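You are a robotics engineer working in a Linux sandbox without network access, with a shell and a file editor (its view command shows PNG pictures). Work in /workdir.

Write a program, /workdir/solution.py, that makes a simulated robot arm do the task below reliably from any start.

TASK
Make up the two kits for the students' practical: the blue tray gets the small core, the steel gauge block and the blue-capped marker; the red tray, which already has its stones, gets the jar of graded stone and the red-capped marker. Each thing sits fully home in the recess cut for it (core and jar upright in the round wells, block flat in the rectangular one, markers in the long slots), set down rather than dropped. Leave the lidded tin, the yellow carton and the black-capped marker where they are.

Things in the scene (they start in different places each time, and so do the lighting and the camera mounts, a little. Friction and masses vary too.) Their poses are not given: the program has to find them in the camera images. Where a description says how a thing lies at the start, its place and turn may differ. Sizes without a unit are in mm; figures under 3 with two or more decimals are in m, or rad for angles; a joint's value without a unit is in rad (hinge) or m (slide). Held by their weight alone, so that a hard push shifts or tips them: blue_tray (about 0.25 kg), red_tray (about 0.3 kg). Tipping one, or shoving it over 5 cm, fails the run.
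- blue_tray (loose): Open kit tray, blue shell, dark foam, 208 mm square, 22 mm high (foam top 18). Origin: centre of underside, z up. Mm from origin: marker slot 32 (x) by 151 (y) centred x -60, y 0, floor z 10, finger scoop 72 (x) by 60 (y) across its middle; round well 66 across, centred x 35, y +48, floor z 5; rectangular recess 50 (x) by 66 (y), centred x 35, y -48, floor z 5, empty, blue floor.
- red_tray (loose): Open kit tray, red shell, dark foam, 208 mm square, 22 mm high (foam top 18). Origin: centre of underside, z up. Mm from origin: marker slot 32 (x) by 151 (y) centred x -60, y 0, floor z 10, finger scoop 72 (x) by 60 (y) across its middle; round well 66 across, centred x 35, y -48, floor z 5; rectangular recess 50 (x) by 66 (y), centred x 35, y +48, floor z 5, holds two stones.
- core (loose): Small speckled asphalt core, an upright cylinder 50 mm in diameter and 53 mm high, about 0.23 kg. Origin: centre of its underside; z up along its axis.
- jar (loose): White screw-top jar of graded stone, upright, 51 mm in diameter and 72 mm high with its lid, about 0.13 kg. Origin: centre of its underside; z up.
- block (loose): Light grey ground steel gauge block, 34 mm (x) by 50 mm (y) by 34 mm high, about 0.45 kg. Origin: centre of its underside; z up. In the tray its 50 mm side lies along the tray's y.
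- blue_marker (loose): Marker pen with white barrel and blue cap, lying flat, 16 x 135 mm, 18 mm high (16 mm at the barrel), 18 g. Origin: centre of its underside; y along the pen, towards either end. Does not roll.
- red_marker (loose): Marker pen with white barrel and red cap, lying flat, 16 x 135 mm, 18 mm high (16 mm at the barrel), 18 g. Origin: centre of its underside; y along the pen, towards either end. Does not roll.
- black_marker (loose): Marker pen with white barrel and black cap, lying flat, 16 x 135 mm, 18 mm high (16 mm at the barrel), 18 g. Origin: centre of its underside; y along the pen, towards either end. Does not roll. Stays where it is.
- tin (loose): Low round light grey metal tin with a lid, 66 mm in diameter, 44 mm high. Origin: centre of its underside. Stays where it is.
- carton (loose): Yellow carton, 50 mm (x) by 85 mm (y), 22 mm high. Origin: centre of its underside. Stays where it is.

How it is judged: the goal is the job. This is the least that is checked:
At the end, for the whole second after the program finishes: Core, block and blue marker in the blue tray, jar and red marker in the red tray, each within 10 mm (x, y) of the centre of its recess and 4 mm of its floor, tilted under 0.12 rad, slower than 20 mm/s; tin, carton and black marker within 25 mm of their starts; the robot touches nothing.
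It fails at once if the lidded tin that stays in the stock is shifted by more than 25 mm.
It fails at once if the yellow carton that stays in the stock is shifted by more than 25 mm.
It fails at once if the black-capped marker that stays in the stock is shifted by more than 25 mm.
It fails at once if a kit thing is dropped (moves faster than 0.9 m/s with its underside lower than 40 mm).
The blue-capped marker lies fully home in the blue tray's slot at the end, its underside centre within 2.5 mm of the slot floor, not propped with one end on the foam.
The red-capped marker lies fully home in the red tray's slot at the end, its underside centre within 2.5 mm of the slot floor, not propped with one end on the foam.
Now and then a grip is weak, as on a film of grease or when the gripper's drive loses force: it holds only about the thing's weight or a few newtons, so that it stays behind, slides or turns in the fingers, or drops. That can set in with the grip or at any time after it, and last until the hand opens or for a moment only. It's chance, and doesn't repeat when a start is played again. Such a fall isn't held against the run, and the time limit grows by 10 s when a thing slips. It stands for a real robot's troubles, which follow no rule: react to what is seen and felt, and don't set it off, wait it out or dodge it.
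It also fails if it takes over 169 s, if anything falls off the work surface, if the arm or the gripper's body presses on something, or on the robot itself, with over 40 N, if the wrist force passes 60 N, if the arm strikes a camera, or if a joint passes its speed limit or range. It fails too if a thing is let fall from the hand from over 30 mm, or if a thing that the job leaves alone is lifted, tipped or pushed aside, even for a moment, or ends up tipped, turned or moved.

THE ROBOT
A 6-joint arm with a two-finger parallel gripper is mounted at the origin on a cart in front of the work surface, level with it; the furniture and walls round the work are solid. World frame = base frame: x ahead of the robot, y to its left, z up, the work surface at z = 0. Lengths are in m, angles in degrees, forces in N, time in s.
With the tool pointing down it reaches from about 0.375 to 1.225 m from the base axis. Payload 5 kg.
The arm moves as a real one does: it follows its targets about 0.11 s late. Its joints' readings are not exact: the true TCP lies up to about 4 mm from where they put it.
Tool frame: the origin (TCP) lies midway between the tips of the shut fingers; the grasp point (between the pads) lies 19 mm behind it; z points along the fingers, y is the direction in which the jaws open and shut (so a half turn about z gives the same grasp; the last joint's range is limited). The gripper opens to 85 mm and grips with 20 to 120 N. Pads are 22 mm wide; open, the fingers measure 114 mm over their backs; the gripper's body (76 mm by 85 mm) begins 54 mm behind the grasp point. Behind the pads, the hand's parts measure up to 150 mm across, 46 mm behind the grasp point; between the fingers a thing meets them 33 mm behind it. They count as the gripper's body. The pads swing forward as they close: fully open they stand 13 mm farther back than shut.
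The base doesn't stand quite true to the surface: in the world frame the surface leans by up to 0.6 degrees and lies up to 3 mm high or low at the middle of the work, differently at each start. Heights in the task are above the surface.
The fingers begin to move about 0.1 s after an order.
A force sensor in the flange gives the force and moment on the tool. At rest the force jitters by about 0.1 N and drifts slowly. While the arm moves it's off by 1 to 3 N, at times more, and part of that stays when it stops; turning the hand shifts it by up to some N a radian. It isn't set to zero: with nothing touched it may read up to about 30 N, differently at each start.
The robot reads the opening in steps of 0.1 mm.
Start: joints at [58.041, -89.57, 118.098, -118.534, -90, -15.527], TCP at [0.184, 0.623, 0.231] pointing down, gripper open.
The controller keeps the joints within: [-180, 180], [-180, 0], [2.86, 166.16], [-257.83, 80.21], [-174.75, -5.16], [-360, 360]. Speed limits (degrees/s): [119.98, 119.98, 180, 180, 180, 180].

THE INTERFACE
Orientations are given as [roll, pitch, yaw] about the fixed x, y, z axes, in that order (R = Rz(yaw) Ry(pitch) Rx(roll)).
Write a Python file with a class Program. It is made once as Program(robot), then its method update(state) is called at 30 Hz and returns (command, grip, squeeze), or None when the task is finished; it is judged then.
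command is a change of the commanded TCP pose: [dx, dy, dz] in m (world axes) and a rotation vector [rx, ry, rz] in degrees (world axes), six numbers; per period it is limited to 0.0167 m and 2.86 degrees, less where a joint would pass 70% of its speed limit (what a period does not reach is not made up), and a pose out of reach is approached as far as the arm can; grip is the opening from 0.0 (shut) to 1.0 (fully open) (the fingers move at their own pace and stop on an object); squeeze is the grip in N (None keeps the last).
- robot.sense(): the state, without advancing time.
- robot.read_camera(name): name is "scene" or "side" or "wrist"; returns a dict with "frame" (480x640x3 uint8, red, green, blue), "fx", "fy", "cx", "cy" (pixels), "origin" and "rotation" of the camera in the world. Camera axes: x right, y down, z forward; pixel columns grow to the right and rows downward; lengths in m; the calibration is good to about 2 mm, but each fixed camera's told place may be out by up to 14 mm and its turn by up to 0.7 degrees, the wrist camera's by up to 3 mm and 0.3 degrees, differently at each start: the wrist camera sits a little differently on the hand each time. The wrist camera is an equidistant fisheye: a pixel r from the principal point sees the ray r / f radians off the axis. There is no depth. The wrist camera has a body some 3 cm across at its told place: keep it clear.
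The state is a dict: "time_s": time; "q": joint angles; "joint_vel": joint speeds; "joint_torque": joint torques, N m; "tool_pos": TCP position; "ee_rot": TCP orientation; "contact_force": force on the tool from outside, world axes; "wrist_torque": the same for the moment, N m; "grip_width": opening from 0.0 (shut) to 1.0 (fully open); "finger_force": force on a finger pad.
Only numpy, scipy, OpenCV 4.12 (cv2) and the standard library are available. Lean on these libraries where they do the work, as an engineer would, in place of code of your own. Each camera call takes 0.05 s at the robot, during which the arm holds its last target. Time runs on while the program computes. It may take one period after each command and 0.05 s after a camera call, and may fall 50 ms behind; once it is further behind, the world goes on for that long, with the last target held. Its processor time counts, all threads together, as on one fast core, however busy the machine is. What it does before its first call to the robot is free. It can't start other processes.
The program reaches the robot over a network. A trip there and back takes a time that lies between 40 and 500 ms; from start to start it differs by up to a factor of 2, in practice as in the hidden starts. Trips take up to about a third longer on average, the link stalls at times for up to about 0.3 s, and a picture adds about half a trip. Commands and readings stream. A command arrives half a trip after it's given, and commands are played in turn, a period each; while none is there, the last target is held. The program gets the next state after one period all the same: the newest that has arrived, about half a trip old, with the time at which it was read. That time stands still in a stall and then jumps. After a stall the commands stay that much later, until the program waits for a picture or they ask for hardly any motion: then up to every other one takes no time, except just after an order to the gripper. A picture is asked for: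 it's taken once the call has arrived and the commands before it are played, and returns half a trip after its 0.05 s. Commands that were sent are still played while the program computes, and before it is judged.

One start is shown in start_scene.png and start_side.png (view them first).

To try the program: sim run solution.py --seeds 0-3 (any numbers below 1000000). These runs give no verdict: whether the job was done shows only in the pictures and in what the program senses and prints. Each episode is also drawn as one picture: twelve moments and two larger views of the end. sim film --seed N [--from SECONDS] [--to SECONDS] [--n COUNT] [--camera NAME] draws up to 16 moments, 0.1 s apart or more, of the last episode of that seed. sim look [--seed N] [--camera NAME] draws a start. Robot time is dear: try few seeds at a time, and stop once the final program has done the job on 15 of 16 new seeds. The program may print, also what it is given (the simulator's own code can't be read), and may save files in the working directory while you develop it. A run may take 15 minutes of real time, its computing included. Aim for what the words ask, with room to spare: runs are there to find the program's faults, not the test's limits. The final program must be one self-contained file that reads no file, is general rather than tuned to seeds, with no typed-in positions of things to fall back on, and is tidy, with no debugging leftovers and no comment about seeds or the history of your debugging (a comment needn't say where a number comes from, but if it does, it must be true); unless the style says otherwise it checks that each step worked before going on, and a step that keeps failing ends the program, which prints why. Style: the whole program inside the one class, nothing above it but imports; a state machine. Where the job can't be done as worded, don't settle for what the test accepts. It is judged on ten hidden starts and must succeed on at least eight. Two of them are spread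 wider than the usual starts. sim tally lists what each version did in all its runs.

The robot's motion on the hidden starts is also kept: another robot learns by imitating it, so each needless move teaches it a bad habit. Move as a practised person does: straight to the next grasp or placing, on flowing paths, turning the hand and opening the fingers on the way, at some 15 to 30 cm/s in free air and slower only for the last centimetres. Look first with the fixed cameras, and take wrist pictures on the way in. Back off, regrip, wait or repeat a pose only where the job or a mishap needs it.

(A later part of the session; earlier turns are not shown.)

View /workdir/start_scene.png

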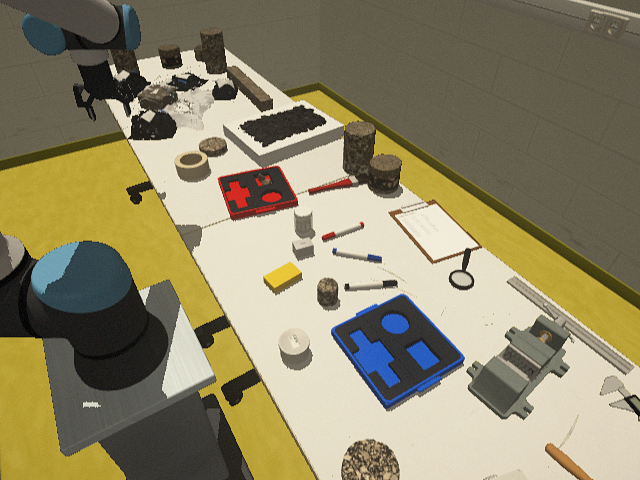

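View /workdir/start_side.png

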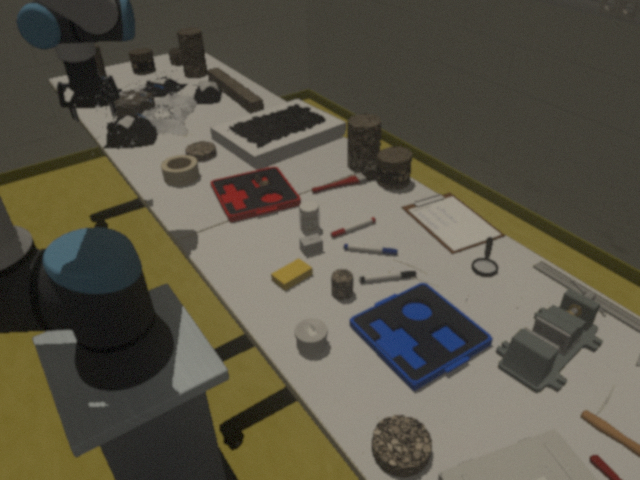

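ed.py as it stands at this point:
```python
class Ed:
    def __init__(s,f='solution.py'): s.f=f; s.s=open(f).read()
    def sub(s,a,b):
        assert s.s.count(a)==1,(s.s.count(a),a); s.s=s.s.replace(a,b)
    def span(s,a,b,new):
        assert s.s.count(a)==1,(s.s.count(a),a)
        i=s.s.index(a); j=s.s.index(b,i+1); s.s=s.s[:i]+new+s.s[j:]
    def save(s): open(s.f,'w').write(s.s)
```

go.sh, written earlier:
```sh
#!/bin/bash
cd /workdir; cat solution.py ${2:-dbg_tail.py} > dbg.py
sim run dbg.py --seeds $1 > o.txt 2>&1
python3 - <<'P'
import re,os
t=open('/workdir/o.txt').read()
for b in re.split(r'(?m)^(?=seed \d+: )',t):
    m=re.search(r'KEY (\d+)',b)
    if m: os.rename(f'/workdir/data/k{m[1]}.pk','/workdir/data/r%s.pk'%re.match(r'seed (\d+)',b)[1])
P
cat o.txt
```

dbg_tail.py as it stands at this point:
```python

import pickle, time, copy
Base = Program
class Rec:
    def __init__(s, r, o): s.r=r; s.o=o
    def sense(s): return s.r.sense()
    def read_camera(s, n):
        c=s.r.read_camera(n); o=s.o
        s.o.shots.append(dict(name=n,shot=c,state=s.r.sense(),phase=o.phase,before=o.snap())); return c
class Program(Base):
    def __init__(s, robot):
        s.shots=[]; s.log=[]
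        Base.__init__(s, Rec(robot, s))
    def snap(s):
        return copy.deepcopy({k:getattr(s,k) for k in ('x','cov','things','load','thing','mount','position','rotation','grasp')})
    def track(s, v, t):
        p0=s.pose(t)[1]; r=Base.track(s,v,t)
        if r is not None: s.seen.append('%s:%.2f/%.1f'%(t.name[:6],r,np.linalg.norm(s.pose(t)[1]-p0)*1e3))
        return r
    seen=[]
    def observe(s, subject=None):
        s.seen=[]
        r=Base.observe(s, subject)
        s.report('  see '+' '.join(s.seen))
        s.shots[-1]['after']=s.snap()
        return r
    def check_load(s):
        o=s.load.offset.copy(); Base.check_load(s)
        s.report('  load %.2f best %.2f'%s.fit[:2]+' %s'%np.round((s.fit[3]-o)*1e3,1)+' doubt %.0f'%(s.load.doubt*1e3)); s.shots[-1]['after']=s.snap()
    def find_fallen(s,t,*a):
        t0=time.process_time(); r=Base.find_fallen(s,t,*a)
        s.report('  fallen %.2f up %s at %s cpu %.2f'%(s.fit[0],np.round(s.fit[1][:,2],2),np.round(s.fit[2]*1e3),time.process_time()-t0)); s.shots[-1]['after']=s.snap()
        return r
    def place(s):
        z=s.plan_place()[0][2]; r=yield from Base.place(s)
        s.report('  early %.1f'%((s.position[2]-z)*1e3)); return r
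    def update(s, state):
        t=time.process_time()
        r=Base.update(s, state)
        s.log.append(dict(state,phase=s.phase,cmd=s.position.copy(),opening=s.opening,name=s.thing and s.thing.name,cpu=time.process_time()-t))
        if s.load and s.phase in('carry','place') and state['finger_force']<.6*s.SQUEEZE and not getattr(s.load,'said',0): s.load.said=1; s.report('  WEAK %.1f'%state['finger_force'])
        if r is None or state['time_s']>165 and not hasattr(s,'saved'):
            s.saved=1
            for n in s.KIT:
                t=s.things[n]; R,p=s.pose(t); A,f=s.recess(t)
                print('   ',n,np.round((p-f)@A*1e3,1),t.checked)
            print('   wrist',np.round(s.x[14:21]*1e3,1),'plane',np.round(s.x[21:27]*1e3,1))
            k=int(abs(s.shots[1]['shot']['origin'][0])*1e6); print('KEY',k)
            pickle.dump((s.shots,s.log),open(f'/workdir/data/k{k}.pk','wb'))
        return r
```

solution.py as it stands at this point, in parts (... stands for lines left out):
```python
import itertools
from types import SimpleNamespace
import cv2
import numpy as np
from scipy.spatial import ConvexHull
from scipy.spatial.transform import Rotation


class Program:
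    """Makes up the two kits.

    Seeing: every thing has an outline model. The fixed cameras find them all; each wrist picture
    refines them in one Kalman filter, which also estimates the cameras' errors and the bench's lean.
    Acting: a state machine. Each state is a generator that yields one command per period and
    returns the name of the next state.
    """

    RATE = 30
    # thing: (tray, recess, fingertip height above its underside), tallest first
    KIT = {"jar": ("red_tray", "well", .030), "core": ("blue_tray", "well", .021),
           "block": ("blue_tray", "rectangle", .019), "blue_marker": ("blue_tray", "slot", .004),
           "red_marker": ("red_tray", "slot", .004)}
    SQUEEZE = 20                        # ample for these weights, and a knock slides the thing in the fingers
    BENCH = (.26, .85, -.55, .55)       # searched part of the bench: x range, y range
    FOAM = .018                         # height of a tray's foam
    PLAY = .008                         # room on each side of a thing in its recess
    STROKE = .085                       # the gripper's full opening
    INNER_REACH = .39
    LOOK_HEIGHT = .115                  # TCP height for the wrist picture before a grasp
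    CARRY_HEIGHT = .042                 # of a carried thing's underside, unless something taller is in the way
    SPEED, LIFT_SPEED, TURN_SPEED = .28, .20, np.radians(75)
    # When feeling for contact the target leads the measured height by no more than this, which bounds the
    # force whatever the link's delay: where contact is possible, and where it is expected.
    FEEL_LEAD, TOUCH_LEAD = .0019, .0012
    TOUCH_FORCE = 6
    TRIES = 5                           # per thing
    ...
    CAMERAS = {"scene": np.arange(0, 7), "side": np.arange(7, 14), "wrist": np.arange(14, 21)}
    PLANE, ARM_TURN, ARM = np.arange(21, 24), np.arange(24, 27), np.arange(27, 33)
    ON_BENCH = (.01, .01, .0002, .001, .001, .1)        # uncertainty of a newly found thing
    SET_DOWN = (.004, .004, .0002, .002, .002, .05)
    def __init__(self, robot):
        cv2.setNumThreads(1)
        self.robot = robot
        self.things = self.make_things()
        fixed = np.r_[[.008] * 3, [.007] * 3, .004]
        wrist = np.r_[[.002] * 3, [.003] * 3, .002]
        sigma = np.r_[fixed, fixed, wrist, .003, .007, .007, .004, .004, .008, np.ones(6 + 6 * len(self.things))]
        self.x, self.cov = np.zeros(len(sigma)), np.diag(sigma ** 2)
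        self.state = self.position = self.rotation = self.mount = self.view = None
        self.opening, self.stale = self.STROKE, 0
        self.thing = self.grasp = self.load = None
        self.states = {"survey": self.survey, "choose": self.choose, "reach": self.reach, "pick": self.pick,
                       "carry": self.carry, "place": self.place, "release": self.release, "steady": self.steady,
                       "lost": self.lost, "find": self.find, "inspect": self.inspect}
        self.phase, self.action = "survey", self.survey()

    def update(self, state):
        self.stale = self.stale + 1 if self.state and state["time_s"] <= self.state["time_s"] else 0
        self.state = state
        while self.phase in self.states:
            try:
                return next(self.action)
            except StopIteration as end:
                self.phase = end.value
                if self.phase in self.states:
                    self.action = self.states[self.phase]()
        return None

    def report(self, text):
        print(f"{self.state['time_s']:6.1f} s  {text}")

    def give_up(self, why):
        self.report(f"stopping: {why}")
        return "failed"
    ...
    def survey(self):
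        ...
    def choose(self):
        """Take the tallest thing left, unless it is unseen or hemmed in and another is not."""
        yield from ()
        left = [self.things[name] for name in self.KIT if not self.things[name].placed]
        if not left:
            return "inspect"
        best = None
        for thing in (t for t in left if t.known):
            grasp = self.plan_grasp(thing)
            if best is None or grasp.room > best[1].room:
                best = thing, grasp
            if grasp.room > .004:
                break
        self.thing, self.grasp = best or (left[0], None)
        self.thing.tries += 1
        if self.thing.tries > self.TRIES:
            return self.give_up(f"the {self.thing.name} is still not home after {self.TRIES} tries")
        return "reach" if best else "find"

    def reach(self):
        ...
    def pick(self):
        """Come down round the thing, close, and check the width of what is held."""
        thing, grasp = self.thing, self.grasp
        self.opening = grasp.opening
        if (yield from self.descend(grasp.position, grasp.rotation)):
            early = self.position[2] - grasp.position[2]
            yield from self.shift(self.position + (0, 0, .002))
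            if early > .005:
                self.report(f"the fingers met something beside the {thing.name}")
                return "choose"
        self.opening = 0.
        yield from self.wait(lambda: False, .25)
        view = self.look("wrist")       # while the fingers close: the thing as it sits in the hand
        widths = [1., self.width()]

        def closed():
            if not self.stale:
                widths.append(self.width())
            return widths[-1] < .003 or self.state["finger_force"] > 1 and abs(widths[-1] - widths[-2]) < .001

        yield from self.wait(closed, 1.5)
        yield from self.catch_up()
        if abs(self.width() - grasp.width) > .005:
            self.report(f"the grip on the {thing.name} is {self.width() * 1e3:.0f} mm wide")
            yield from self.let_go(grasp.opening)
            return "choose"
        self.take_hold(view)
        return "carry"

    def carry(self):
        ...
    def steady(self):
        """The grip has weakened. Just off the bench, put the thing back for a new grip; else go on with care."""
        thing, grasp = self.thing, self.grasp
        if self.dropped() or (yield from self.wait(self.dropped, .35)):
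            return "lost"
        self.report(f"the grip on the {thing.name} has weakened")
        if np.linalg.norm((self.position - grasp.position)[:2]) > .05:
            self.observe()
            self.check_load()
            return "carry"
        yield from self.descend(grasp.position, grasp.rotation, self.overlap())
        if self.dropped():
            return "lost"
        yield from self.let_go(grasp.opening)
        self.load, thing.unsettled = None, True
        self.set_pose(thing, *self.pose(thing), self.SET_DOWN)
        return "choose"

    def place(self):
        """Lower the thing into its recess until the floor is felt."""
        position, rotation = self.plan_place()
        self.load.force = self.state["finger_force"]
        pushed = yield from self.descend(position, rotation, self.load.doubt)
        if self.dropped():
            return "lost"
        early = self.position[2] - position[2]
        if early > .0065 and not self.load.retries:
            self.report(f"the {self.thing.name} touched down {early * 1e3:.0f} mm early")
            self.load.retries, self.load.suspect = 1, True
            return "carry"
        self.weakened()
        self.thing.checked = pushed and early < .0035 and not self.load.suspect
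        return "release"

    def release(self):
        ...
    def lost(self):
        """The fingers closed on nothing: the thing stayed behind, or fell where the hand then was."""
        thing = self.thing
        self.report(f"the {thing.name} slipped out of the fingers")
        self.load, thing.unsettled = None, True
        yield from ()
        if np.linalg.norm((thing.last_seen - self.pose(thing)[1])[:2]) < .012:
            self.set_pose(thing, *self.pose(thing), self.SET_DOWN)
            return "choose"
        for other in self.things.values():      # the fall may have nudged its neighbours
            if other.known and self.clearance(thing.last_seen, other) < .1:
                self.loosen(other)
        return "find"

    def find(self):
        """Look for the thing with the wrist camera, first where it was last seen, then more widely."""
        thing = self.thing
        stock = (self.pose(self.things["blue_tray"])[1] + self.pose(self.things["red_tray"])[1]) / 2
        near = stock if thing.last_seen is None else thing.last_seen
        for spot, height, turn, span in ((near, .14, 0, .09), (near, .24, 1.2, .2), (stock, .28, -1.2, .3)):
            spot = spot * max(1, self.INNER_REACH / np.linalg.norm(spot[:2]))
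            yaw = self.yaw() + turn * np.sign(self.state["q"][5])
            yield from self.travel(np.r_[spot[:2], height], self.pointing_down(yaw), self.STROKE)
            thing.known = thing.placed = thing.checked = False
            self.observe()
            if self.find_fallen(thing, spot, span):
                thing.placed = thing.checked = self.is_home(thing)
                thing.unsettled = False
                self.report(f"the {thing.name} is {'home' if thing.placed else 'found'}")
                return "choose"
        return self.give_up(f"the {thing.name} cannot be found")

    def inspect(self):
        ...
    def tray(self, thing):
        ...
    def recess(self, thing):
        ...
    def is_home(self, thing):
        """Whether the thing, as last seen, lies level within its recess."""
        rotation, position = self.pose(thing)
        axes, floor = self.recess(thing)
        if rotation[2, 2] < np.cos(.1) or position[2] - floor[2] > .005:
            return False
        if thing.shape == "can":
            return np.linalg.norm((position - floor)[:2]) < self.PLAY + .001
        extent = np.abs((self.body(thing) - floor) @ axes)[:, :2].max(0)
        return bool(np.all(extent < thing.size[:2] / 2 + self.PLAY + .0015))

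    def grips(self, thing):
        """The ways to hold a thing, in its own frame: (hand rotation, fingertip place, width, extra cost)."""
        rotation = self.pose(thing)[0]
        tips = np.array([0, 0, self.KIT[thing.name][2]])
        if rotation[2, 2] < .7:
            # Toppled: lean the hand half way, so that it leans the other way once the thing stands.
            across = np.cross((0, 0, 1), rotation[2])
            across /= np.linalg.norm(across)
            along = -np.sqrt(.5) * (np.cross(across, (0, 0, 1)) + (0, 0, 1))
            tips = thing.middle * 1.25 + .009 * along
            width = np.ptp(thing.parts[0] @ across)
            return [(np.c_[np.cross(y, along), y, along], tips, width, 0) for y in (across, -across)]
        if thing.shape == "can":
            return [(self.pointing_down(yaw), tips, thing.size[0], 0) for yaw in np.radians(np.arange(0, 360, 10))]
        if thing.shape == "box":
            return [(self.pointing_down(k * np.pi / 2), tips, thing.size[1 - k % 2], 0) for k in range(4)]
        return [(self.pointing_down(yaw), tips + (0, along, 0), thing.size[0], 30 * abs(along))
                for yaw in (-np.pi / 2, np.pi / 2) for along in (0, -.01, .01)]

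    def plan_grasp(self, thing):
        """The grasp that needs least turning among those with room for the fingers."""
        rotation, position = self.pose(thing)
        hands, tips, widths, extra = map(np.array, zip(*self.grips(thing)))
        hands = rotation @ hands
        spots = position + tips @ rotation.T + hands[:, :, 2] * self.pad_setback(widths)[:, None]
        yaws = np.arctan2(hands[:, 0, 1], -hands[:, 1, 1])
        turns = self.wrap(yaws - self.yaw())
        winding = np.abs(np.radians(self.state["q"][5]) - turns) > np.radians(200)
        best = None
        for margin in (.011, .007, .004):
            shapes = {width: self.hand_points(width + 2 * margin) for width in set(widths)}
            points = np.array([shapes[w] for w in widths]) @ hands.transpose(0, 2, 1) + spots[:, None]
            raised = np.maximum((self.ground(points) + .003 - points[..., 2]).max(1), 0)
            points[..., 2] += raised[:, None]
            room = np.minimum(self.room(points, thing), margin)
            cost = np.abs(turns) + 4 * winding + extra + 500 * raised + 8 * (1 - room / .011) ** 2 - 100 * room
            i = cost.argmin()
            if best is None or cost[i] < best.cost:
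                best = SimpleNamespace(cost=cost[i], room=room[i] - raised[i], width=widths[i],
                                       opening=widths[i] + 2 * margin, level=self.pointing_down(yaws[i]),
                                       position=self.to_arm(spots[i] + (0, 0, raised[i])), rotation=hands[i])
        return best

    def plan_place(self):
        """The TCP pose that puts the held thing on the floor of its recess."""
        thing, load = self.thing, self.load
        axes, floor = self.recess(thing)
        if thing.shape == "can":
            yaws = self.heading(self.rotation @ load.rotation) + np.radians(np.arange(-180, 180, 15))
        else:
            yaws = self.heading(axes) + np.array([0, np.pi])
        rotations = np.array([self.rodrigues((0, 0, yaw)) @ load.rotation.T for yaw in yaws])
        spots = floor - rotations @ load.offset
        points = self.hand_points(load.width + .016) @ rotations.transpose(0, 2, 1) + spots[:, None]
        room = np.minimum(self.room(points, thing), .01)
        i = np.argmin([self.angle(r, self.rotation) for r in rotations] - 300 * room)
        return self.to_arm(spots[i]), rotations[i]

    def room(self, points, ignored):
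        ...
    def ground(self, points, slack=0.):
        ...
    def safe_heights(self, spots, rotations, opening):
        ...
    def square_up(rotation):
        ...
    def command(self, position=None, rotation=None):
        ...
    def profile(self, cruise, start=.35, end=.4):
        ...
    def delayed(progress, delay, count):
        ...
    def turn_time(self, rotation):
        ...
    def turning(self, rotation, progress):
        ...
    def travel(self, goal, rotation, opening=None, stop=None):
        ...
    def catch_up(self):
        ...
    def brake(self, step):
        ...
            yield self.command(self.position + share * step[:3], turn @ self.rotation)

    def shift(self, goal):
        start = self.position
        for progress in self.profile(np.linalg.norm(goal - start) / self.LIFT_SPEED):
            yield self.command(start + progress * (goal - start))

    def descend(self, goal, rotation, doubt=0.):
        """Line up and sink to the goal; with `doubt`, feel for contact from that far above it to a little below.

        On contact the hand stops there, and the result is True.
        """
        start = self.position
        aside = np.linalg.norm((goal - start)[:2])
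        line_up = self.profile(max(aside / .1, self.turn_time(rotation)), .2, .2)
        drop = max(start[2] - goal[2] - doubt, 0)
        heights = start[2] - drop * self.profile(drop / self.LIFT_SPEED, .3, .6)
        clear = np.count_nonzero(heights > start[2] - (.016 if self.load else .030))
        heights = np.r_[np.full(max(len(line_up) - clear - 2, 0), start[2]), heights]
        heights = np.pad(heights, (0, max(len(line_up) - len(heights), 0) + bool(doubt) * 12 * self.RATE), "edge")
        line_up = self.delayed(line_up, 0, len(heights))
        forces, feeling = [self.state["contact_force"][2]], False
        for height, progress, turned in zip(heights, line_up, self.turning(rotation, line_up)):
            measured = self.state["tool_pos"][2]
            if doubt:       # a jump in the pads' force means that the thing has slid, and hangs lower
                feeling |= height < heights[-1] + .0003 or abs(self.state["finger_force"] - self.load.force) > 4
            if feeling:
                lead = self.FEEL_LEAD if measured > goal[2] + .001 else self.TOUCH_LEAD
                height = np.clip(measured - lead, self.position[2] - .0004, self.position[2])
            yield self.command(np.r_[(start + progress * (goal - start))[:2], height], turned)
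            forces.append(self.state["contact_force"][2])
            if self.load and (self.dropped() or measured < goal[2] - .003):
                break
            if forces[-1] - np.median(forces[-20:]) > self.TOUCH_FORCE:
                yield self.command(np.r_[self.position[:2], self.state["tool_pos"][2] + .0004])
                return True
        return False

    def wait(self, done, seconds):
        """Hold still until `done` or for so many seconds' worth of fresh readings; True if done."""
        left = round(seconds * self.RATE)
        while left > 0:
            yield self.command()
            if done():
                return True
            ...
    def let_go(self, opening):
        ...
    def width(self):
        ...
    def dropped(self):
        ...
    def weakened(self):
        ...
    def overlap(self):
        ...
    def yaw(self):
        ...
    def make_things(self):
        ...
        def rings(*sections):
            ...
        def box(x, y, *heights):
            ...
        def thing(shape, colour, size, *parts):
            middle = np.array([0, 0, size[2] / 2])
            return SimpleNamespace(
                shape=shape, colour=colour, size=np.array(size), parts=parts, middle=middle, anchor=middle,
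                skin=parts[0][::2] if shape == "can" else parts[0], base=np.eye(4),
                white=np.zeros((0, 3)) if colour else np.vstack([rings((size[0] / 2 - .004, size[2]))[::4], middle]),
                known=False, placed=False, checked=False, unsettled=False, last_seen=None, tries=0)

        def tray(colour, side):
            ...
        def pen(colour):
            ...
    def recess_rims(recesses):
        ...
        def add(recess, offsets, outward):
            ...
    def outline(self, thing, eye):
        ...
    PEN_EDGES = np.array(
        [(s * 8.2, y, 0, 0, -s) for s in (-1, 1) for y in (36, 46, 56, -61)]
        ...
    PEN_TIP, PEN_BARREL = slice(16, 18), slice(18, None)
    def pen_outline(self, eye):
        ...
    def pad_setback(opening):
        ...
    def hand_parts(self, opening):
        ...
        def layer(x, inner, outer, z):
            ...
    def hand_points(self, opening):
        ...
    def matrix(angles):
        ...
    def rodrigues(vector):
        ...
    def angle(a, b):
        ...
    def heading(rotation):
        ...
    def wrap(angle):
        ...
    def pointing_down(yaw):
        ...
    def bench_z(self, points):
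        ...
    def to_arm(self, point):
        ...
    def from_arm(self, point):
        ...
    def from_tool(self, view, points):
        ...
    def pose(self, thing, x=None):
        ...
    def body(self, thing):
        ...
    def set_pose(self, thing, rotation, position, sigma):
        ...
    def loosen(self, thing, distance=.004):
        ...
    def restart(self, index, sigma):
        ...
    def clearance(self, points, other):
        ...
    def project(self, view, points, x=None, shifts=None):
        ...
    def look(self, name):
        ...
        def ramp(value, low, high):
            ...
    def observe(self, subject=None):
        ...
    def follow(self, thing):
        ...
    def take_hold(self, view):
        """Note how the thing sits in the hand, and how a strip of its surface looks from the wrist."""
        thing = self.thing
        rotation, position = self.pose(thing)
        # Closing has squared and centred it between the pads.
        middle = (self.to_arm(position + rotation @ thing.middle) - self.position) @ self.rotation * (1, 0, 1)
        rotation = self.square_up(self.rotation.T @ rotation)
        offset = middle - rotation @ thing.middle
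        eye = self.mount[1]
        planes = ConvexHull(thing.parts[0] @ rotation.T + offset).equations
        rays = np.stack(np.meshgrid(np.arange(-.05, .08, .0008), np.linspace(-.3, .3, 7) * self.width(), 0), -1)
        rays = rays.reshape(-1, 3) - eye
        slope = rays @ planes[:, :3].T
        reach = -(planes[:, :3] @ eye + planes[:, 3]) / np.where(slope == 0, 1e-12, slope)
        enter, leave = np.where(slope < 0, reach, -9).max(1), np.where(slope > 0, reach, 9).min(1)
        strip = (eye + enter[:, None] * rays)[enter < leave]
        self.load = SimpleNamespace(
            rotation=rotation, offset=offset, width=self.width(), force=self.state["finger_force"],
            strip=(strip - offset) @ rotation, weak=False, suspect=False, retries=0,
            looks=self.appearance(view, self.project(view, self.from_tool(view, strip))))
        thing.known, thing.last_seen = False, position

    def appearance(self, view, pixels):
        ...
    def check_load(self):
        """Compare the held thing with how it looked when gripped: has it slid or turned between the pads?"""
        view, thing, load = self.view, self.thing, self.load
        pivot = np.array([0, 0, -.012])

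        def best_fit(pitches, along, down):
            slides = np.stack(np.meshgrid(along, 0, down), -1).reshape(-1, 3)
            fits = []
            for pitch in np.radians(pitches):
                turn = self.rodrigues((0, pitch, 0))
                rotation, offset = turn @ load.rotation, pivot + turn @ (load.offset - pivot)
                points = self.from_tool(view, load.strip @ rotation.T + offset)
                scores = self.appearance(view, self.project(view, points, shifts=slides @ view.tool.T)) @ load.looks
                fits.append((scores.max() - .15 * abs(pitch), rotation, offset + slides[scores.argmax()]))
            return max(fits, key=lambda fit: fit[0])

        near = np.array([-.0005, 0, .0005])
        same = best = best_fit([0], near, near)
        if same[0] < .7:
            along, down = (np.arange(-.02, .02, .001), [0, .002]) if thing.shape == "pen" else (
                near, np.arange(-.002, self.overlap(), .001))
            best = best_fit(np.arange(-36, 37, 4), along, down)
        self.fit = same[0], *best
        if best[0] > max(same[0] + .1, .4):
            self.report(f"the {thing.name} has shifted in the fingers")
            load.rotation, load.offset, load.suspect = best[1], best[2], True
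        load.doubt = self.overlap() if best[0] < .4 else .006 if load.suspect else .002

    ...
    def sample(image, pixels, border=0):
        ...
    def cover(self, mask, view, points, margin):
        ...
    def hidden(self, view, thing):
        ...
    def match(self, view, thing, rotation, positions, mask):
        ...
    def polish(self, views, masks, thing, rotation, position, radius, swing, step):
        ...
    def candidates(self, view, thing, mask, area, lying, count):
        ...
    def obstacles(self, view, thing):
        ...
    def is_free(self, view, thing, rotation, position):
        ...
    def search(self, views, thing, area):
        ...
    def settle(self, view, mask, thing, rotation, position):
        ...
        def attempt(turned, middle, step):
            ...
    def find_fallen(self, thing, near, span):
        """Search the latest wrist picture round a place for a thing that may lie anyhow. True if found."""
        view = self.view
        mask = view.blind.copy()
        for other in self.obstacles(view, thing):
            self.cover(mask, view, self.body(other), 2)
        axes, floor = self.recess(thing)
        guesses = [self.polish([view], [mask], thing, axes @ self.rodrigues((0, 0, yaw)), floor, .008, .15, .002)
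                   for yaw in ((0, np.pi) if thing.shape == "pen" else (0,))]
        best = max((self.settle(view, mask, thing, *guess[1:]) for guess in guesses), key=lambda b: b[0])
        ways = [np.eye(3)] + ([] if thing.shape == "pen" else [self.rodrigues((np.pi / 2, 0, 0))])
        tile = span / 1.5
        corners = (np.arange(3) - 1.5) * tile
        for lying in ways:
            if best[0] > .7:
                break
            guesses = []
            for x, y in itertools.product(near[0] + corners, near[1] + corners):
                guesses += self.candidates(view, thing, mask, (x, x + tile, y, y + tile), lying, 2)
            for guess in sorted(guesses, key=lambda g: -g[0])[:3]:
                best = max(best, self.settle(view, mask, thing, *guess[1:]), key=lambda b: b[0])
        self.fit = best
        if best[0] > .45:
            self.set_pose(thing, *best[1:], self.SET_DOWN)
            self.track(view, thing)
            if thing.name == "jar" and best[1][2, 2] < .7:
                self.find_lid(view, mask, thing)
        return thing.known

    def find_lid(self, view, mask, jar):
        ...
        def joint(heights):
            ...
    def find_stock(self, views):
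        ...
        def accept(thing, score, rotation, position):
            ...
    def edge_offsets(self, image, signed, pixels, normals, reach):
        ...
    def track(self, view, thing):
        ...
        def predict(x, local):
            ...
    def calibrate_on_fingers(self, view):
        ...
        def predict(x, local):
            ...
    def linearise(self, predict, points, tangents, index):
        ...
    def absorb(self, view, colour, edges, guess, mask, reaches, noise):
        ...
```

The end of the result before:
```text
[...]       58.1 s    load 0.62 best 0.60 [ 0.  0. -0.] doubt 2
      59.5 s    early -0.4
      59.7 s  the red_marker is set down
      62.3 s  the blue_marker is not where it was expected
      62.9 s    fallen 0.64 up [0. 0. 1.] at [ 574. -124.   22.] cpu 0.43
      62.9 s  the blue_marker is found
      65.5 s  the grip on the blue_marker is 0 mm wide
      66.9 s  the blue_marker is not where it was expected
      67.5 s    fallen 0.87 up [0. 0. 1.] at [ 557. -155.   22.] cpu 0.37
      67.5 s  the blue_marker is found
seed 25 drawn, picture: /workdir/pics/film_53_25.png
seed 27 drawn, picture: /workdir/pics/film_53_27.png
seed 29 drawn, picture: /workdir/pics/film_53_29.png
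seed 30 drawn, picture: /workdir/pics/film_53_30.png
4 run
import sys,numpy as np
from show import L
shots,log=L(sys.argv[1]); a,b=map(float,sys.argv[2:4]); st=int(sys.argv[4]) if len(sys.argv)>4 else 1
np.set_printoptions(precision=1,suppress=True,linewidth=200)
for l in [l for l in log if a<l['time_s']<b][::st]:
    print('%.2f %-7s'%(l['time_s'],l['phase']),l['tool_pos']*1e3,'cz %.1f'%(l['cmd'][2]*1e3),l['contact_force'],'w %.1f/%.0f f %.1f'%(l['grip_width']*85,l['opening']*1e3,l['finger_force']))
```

```bash
cd /workdir && sim film --seed 27 --from 13.6 --to 15.07 --n 6 --camera side; sim film --seed 30 --from 60 --to 69.8 --n 12 --camera wrist
```

```text
picture: /workdir/pics/part_1_27.png
picture: /workdir/pics/part_2_30.png
```

View /workdir/pics/part_1_27.png

View /workdir/pics/part_2_30.png

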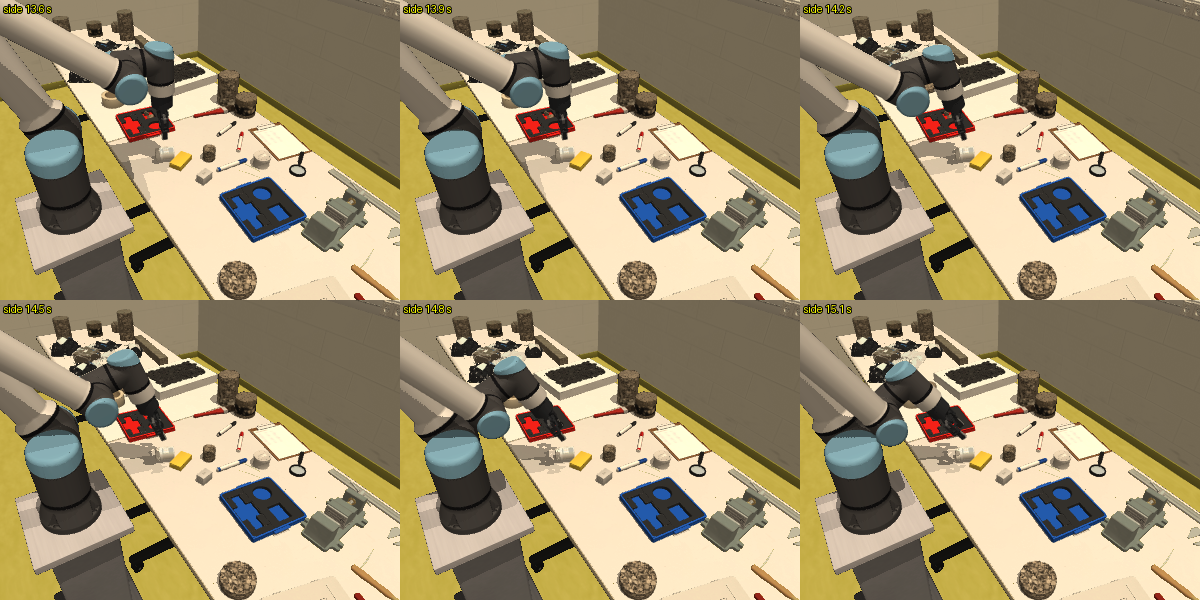

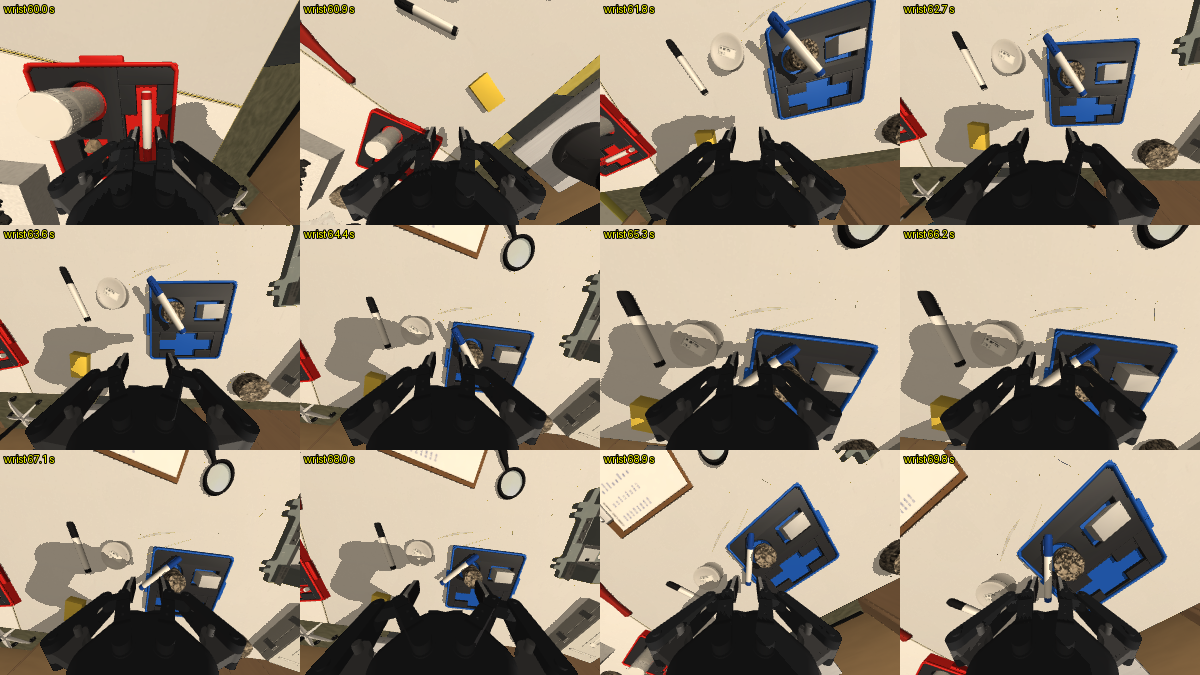

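```bash
cd /workdir && cp solution.py v10.py && cat > e.py <<'E'
from ed import Ed
e=Ed()
e.sub('''    Acting: a state machine. Each state is a generator that yields one command per period and
    returns the name of the next state.
''','''    Acting: a state machine. Each state returns the name of the next; one that takes time is a
    generator that yields one command per period.
''')
e.sub('''    INNER_REACH = .39
''','''    INNER_REACH = .39                   # least distance of the wrist from the base axis
    HAND_LENGTH = .30                   # roughly, from the wrist to the TCP
''')
e.span('''        self.states = {"survey"''','''    def report(''','''        self.states = {"survey": self.survey, "choose": self.choose, "reach": self.reach, "pick": self.pick,
                       "carry": self.carry, "place": self.place, "release": self.release, "inspect": self.inspect,
                       "steady": self.steady, "lost": self.lost, "find": self.find, "turn": self.turn}
        self.phase = "survey"
        self.commands = self.run()

    def update(self, state):
        self.stale = self.stale + 1 if self.state and state["time_s"] <= self.state["time_s"] else 0
        self.state = state
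        return next(self.commands, None)

    def run(self):
        while self.phase not in ("done", "failed"):
            outcome = self.states[self.phase]()
            self.phase = outcome if isinstance(outcome, str) else (yield from outcome)

''')
e.sub('''        yield from ()
        left =''','''        left =''')
e.sub('''        yield from ()
        if np''','''        if np''')
e.sub('''        if (yield from self.descend(grasp.position, grasp.rotation)):
''','''        doubt = .04 if grasp.room < -.002 else .012 if thing.astray else 0
        if (yield from self.descend(grasp.position, grasp.rotation, doubt)):
''')
e.sub('''        self.take_hold(view)
        return "carry"
''','''        self.take_hold(view)
        return "carry" if self.load.rotation[2, 2] < -.4 else "turn"
''')
e.span('''        yield from self.descend(grasp.position, grasp.rotation, self.overlap())''','''    def place(''','''        return (yield from self.put_back(grasp.rotation))

    def turn(self):
        """A toppled thing's top points at the base, where the hand cannot lean: lay it down turned away."""
        top, (x, y, _) = self.rotation @ self.load.rotation[:, 2], self.position
        inward = self.wrap(np.arctan2(top[1], top[0]) - np.arctan2(y, x))
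        rotation = self.rodrigues((0, 0, np.clip(inward, -1.3, 1.3) - inward)) @ self.rotation
        yield from self.travel(self.position + (0, 0, .03), rotation)
        return (yield from self.put_back(rotation))

    def put_back(self, rotation):
        """Set the held thing down by feel where it was picked up; returns the next state."""
        thing = self.thing
        yield from self.descend(self.grasp.position, rotation, self.overlap())
        if self.dropped():
            return "lost"
        yield from self.let_go(self.grasp.opening)
        turn = rotation @ self.grasp.rotation.T
        axes, position = self.pose(thing)
        pivot = self.from_arm(self.grasp.position)
        self.set_pose(thing, turn @ axes, pivot + turn @ (position - pivot), self.SET_DOWN)
        self.load, thing.unsettled = None, True
        return "choose"

''')
e.sub('''                thing.unsettled = False
''','''                thing.unsettled, thing.astray = False, True
''')
e.sub("unsettled=False, last_seen","unsettled=False, astray=False, last_seen")
e.span('''            across = np.cross((0, 0, 1), rotation[2])''','''        if thing.shape == "can":
            return [(self.pointing''','''            # Failing that, take it from straight above.
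            up = rotation[2]
            across = np.cross((0, 0, 1), up)
            across /= np.linalg.norm(across)
            side = np.cross(across, (0, 0, 1))
            leaning = -np.sqrt(.5) * (side + (0, 0, 1))
            width = np.ptp(thing.parts[0] @ across)
            return [(np.c_[np.cross(y, z), y, z], middle + .009 * z, width, extra) for y in (across, -across)
                    for z, middle, extra in ((leaning, 1.25 * thing.middle, 0), (-side, thing.middle, 50))]
''')
e.sub('''            up = rotation[2]
            across = np.cross((0, 0, 1), up)
''','''            across = np.cross((0, 0, 1), rotation[2])
''')
e.sub('''        winding = np.abs(np.radians(self.state["q"][5]) - turns) > np.radians(200)
''','''        winding = np.abs(np.radians(self.state["q"][5]) - turns) > np.radians(200)
        effort = np.abs(turns) + 4 * winding + extra + 100 * self.cramped(spots, hands)
''')
e.sub("cost = np.abs(turns) + 4 * winding + extra + 500","cost = effort + 500")
e.sub('''        i = np.argmin([self.angle(r, self.rotation) for r in rotations] - 300 * room)
        return self.to_arm(spots[i]), rotations[i]
''','''        turns = np.array([self.angle(r, self.rotation) for r in rotations])
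        i = np.argmin(turns - 300 * room + 100 * self.cramped(spots, rotations))
        return self.to_arm(spots[i]), rotations[i]

    def cramped(self, spots, rotations):
        """For each pose, whether the hand's lean brings the wrist too near the base."""
        wrist = np.linalg.norm((spots - self.HAND_LENGTH * rotations[:, :, 2])[:, :2], axis=1)
        return (wrist < self.INNER_REACH) & (rotations[:, 2, 2] > -.95)
''')
e.span('''    def descend(''','''    def wait(''','''    def descend(self, goal, rotation, doubt=0.):
        """Line up and sink to the goal; with `doubt`, feel for contact from that far above it.

        With a load the feeling goes on to a little below the goal. On contact the hand stops; the result is True.
        """
        start = self.position
        aside = np.linalg.norm((goal - start)[:2])
        line_up = self.profile(max(aside / .1, self.turn_time(rotation)), .2, .2)
        drop = max(start[2] - goal[2] - doubt, 0)
        heights = start[2] - drop * self.profile(drop / self.LIFT_SPEED, .3, .6)
        clear = np.count_nonzero(heights > start[2] - (.016 if self.load else .030))
        heights = np.r_[np.full(max(len(line_up) - clear - 2, 0), start[2]), heights]
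        heights = np.pad(heights, (0, max(len(line_up) - len(heights), 0) + bool(doubt) * 12 * self.RATE), "edge")
        line_up = self.delayed(line_up, 0, len(heights))
        forces, feeling = [self.state["contact_force"][2]], False
        for height, progress, turned in zip(heights, line_up, self.turning(rotation, line_up)):
            measured = self.state["tool_pos"][2]
            slid = self.load and abs(self.state["finger_force"] - self.load.force) > 4      # and so hangs lower
            if doubt and (slid or height < heights[-1] + .0003):
                feeling = True
            if feeling:
                lead = self.FEEL_LEAD if measured > goal[2] + .001 else self.TOUCH_LEAD
                height = np.clip(measured - lead, self.position[2] - .0004, self.position[2])
            yield self.command(np.r_[(start + progress * (goal - start))[:2], height], turned)
            forces.append(self.state["contact_force"][2])
            if (self.dropped() or measured < goal[2] - .003) if self.load else feeling and height < goal[2]:
                break
            if forces[-1] - np.median(forces[-20:]) > self.TOUCH_FORCE:
                yield self.command(np.r_[self.position[:2], self.state["tool_pos"][2] + .0004])
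                return True
        return False

''')
e.sub("        self.fit = same[0], *best\n","")
e.sub("        self.fit = best\n","")
e.sub("weak=False, suspect=False, retries=0,","weak=False, suspect=False, doubt=0., retries=0,")
e.save()
E
python3 e.py
python3 - <<'P'
t=open('/workdir/dbg_tail.py').read()
t=t.replace("s.report('  load %.2f best %.2f'%s.fit[:2]+' %s'%np.round((s.fit[3]-o)*1e3,1)+","s.report('  load %s'%np.round((s.load.offset-o)*1e3,1)+")
t=t.replace("s.report('  fallen %.2f up %s at %s cpu %.2f'%(s.fit[0],np.round(s.fit[1][:,2],2),np.round(s.fit[2]*1e3),","s.report('  fallen %s up %s at %s cpu %.2f'%(r,np.round(s.pose(t)[0][:,2],2),np.round(s.pose(t)[1]*1e3),")
open('/workdir/dbg_tail.py','w').write(t)
P
cat dbg_tail.py drop_tail.py > both.py; awk 'length>120{print FILENAME": "FNR": "length}' solution.py; ./go.sh 27,30,31 both.py | grep -v " see "
```

```text
solution.py: 396: 123
solution.py: 412: 123
solution.py: 485: 121
solution.py: 921: 121
solution.py: 1156: 122
solution.py: 1212: 121
seed 27: ran (110.85 s, 3.44 s of it while the program computed)
  peaks (forces smoothed over 0.04 s; joint_speed as a share of its limit): {'wrist_N': 39.61, 'joint_speed': 0.61}
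  printed:
       6.6 s    FORCED DROP jar z 72
       6.8 s    WEAK 0.0
       7.3 s  the grip on the jar has weakened
       7.5 s    load [0. 0. 0.] doubt 42
       8.0 s  the jar slipped out of the fingers
       8.7 s    fallen True up [-0.92  0.39  0.  ] at [468. 169.  26.] cpu 0.91
       8.7 s  the jar is found
      11.0 s  the jar is not where it was expected
      11.7 s    fallen True up [-0.94  0.35 -0.01] at [432.  81.  26.] cpu 0.82
      11.7 s  the jar is found
      15.8 s    FORCED DROP core z 59
      16.0 s    WEAK 0.0
      16.5 s  the grip on the core has weakened
      16.7 s    load [0. 0. 0.] doubt 32
      17.7 s    load [0. 0. 0.] doubt 32
      25.1 s    early -4.2
      25.4 s  the core is set down
      26.4 s    fallen True up [0. 0. 1.] at [ 528. -274.    5.] cpu 0.06
      26.4 s  the core is home
      30.5 s    FORCED DROP block z 91
      30.7 s    WEAK 0.0
      31.0 s  the block slipped out of the fingers
      31.7 s    fallen True up [0. 0. 1.] at [ 548. -379.    5.] cpu 0.06
      31.7 s  the block is found
      37.1 s    load [0. 0. 0.] doubt 2
      38.2 s    early 0.1
      38.5 s  the block is set down
      44.2 s    load [0. 0. 0.] doubt 2
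      45.4 s    early -0.2
      45.7 s  the blue_marker is set down
      51.3 s    FORCED DROP red_marker z 49
      51.5 s    WEAK 0.0
      51.7 s  the red_marker slipped out of the fingers
      52.6 s    fallen True up [0. 0. 1.] at [399. 321.  18.] cpu 0.44
      52.6 s  the red_marker is found
      57.4 s    load [0. 0. 0.] doubt 2
      58.7 s    early -0.4
      58.9 s  the red_marker is set down
      78.1 s    load [0. 0. 0.] doubt 2
      79.2 s    early 0.6
      79.5 s  the jar is set down
      83.1 s    fallen True up [-0.88  0.47  0.  ] at [ 549. -286.   29.] cpu 0.42
      83.1 s  the core is found
     102.5 s    load [0. 0. 0.] doubt 2
     103.2 s    early 3.5
     103.5 s  the core is set down
     105.7 s    fallen True up [0. 0. 1.] at [ 529. -276.    5.] cpu 0.04
     105.7 s  the core is home
     109.0 s    fallen True up [-0. -0.  1.] at [366. 354.  10.] cpu 0.06
     109.0 s  the red_marker is home
     109.3 s  both kits are made up
        jar [ 0.8 -2.7 -0.2] True
        core [ 2.6 -2.7  0. ] True
        block [-0.3 -5.6  0.1] True
        blue_marker [-1.8 -1.3 -0. ] True
        red_marker [ 0.7 -0.5 -0.2] True
       wrist [-1.   0.2  1.1 -1.9 -4.3  2.8 -0.1] plane [ 1.3  3.2  5.4  3.2  3.2 -8.2]
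    KEY 89751
seed 30: ran (78.86 s, 1.64 s of it while the program computed)
  peaks (forces smoothed over 0.04 s; joint_speed as a share of its limit): {'wrist_N': 29.2, 'joint_speed': 0.4}
  printed:
       6.8 s    FORCED DROP jar z 75
       7.0 s    WEAK 5.9
       7.3 s  the jar slipped out of the fingers
       8.1 s    fallen True up [-0.31  0.95  0.  ] at [560. 230.  25.] cpu 0.55
       8.1 s  the jar is found
      17.6 s    load [0. 0. 0.] doubt 42
      21.8 s    early 3.5
      22.1 s  the jar is set down
      26.0 s    FORCED DROP core z 16
      26.2 s    WEAK 1.5
      26.7 s  the grip on the core has weakened
      33.0 s    load [0. 0. 0.] doubt 2
      34.1 s    early 0.2
      34.4 s  the core is set down
      38.3 s    WEAK 10.9
      38.5 s  the block slipped out of the fingers
      41.0 s    WEAK 12.0
      41.2 s  the block slipped out of the fingers
      45.0 s    FORCED DROP block z 91
      45.2 s    WEAK 5.1
      45.5 s  the block slipped out of the fingers
      46.3 s    fallen True up [0. 0. 1.] at [ 566. -295.   18.] cpu 0.04
      46.3 s  the block is found
      50.6 s    load [0. 0. 0.] doubt 2
      51.1 s  the block touched down 13 mm early
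      51.1 s    early 12.5
      52.0 s    load [0. 0. 0.] doubt 6
      52.8 s    early 6.6
      53.1 s  the block is set down
      54.1 s    fallen True up [0. 0. 1.] at [ 560. -286.    5.] cpu 0.05
      54.1 s  the block is home
      58.3 s    FORCED DROP blue_marker z 79
      58.5 s    WEAK 7.5
      58.7 s  the blue_marker slipped out of the fingers
      59.5 s    fallen True up [-0.  0.  1.] at [ 464. -125.   22.] cpu 0.21
      59.5 s  the blue_marker is found
      64.4 s  the grip on the blue_marker is 0 mm wide
      68.6 s  the grip on the blue_marker is 0 mm wide
      72.8 s  the grip on the blue_marker is 0 mm wide
      77.0 s  the grip on the blue_marker is 0 mm wide
      77.5 s  stopping: the blue_marker is still not home after 5 tries
        jar [-0.3  0.3 -0.1] True
        core [-0.9  0.9 -0. ] True
        block [ 0.7 -2.9 -0.2] True
        blue_marker [  7.6 113.   11.8] False
        red_marker [ 225.1 -298.2  -10. ] False
       wrist [-0.2 -1.9 -0.9 -2.5  2.1  1.6  0.5] plane [-0.3  4.2 -5.   4.   2.3 -8. ]
    KEY 74091
seed 31: ran (50.03 s, 1.79 s of it while the program computed)
  peaks (forces smoothed over 0.04 s; joint_speed as a share of its limit): {'wrist_N': 20.67, 'joint_speed': 0.58}
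  printed:
       6.9 s    load [0. 0. 0.] doubt 2
       8.0 s    early 0.3
       8.3 s  the jar is set down
      13.3 s    load [0. 0. 0.] doubt 2
      14.4 s    early -0.0
      14.7 s  the core is set down
      18.9 s    FORCED DROP block z 90
      19.1 s    WEAK 0.0
      19.4 s  the block slipped out of the fingers
      20.1 s    fallen True up [0.31 0.07 0.95] at [ 406. -339.   14.] cpu 0.28
      20.1 s  the block is found
      27.1 s    load [0. 0. 0.] doubt 2
      28.1 s    early 2.1
      28.3 s  the block is set down
      34.1 s    FORCED DROP blue_marker z 79
      34.3 s    WEAK 0.0
      34.5 s  the blue_marker slipped out of the fingers
      35.3 s    fallen True up [-0. -0.  1.] at [ 332. -230.   22.] cpu 0.44
      35.3 s  the blue_marker is found
      39.9 s    load [0. 0. 0.] doubt 2
      40.6 s    early 4.4
      40.9 s  the blue_marker is set down
      41.9 s    fallen True up [-0.  0.  1.] at [ 319. -275.   10.] cpu 0.10
      41.9 s  the blue_marker is home
      46.9 s    FORCED DROP red_marker z 88
      47.1 s    WEAK 0.0
      47.3 s  the red_marker slipped out of the fingers
      48.2 s    fallen True up [-0. -0.  1.] at [478. 321.  10.] cpu 0.09
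      48.2 s  the red_marker is home
      48.6 s  both kits are made up
        jar [-0.4 -0.2  0.1] True
        core [ 0.8 -0.3  0. ] True
        block [-0.1 -0.5 -0. ] True
        blue_marker [-2.9  1.  -0. ] True
        red_marker [-5.4 -3.3  0. ] True
       wrist [-1.7  0.8  1.2 -1.5 -2.9 -0.3 -0.3] plane [ 2.   7.3  3.8  4.5  2.6 -6.2]
    KEY 58126
seed 27 drawn, picture: /workdir/pics/film_56_27.png
seed 30 drawn, picture: /workdir/pics/film_56_30.png
seed 31 drawn, picture: /workdir/pics/film_56_31.png
3 run
```

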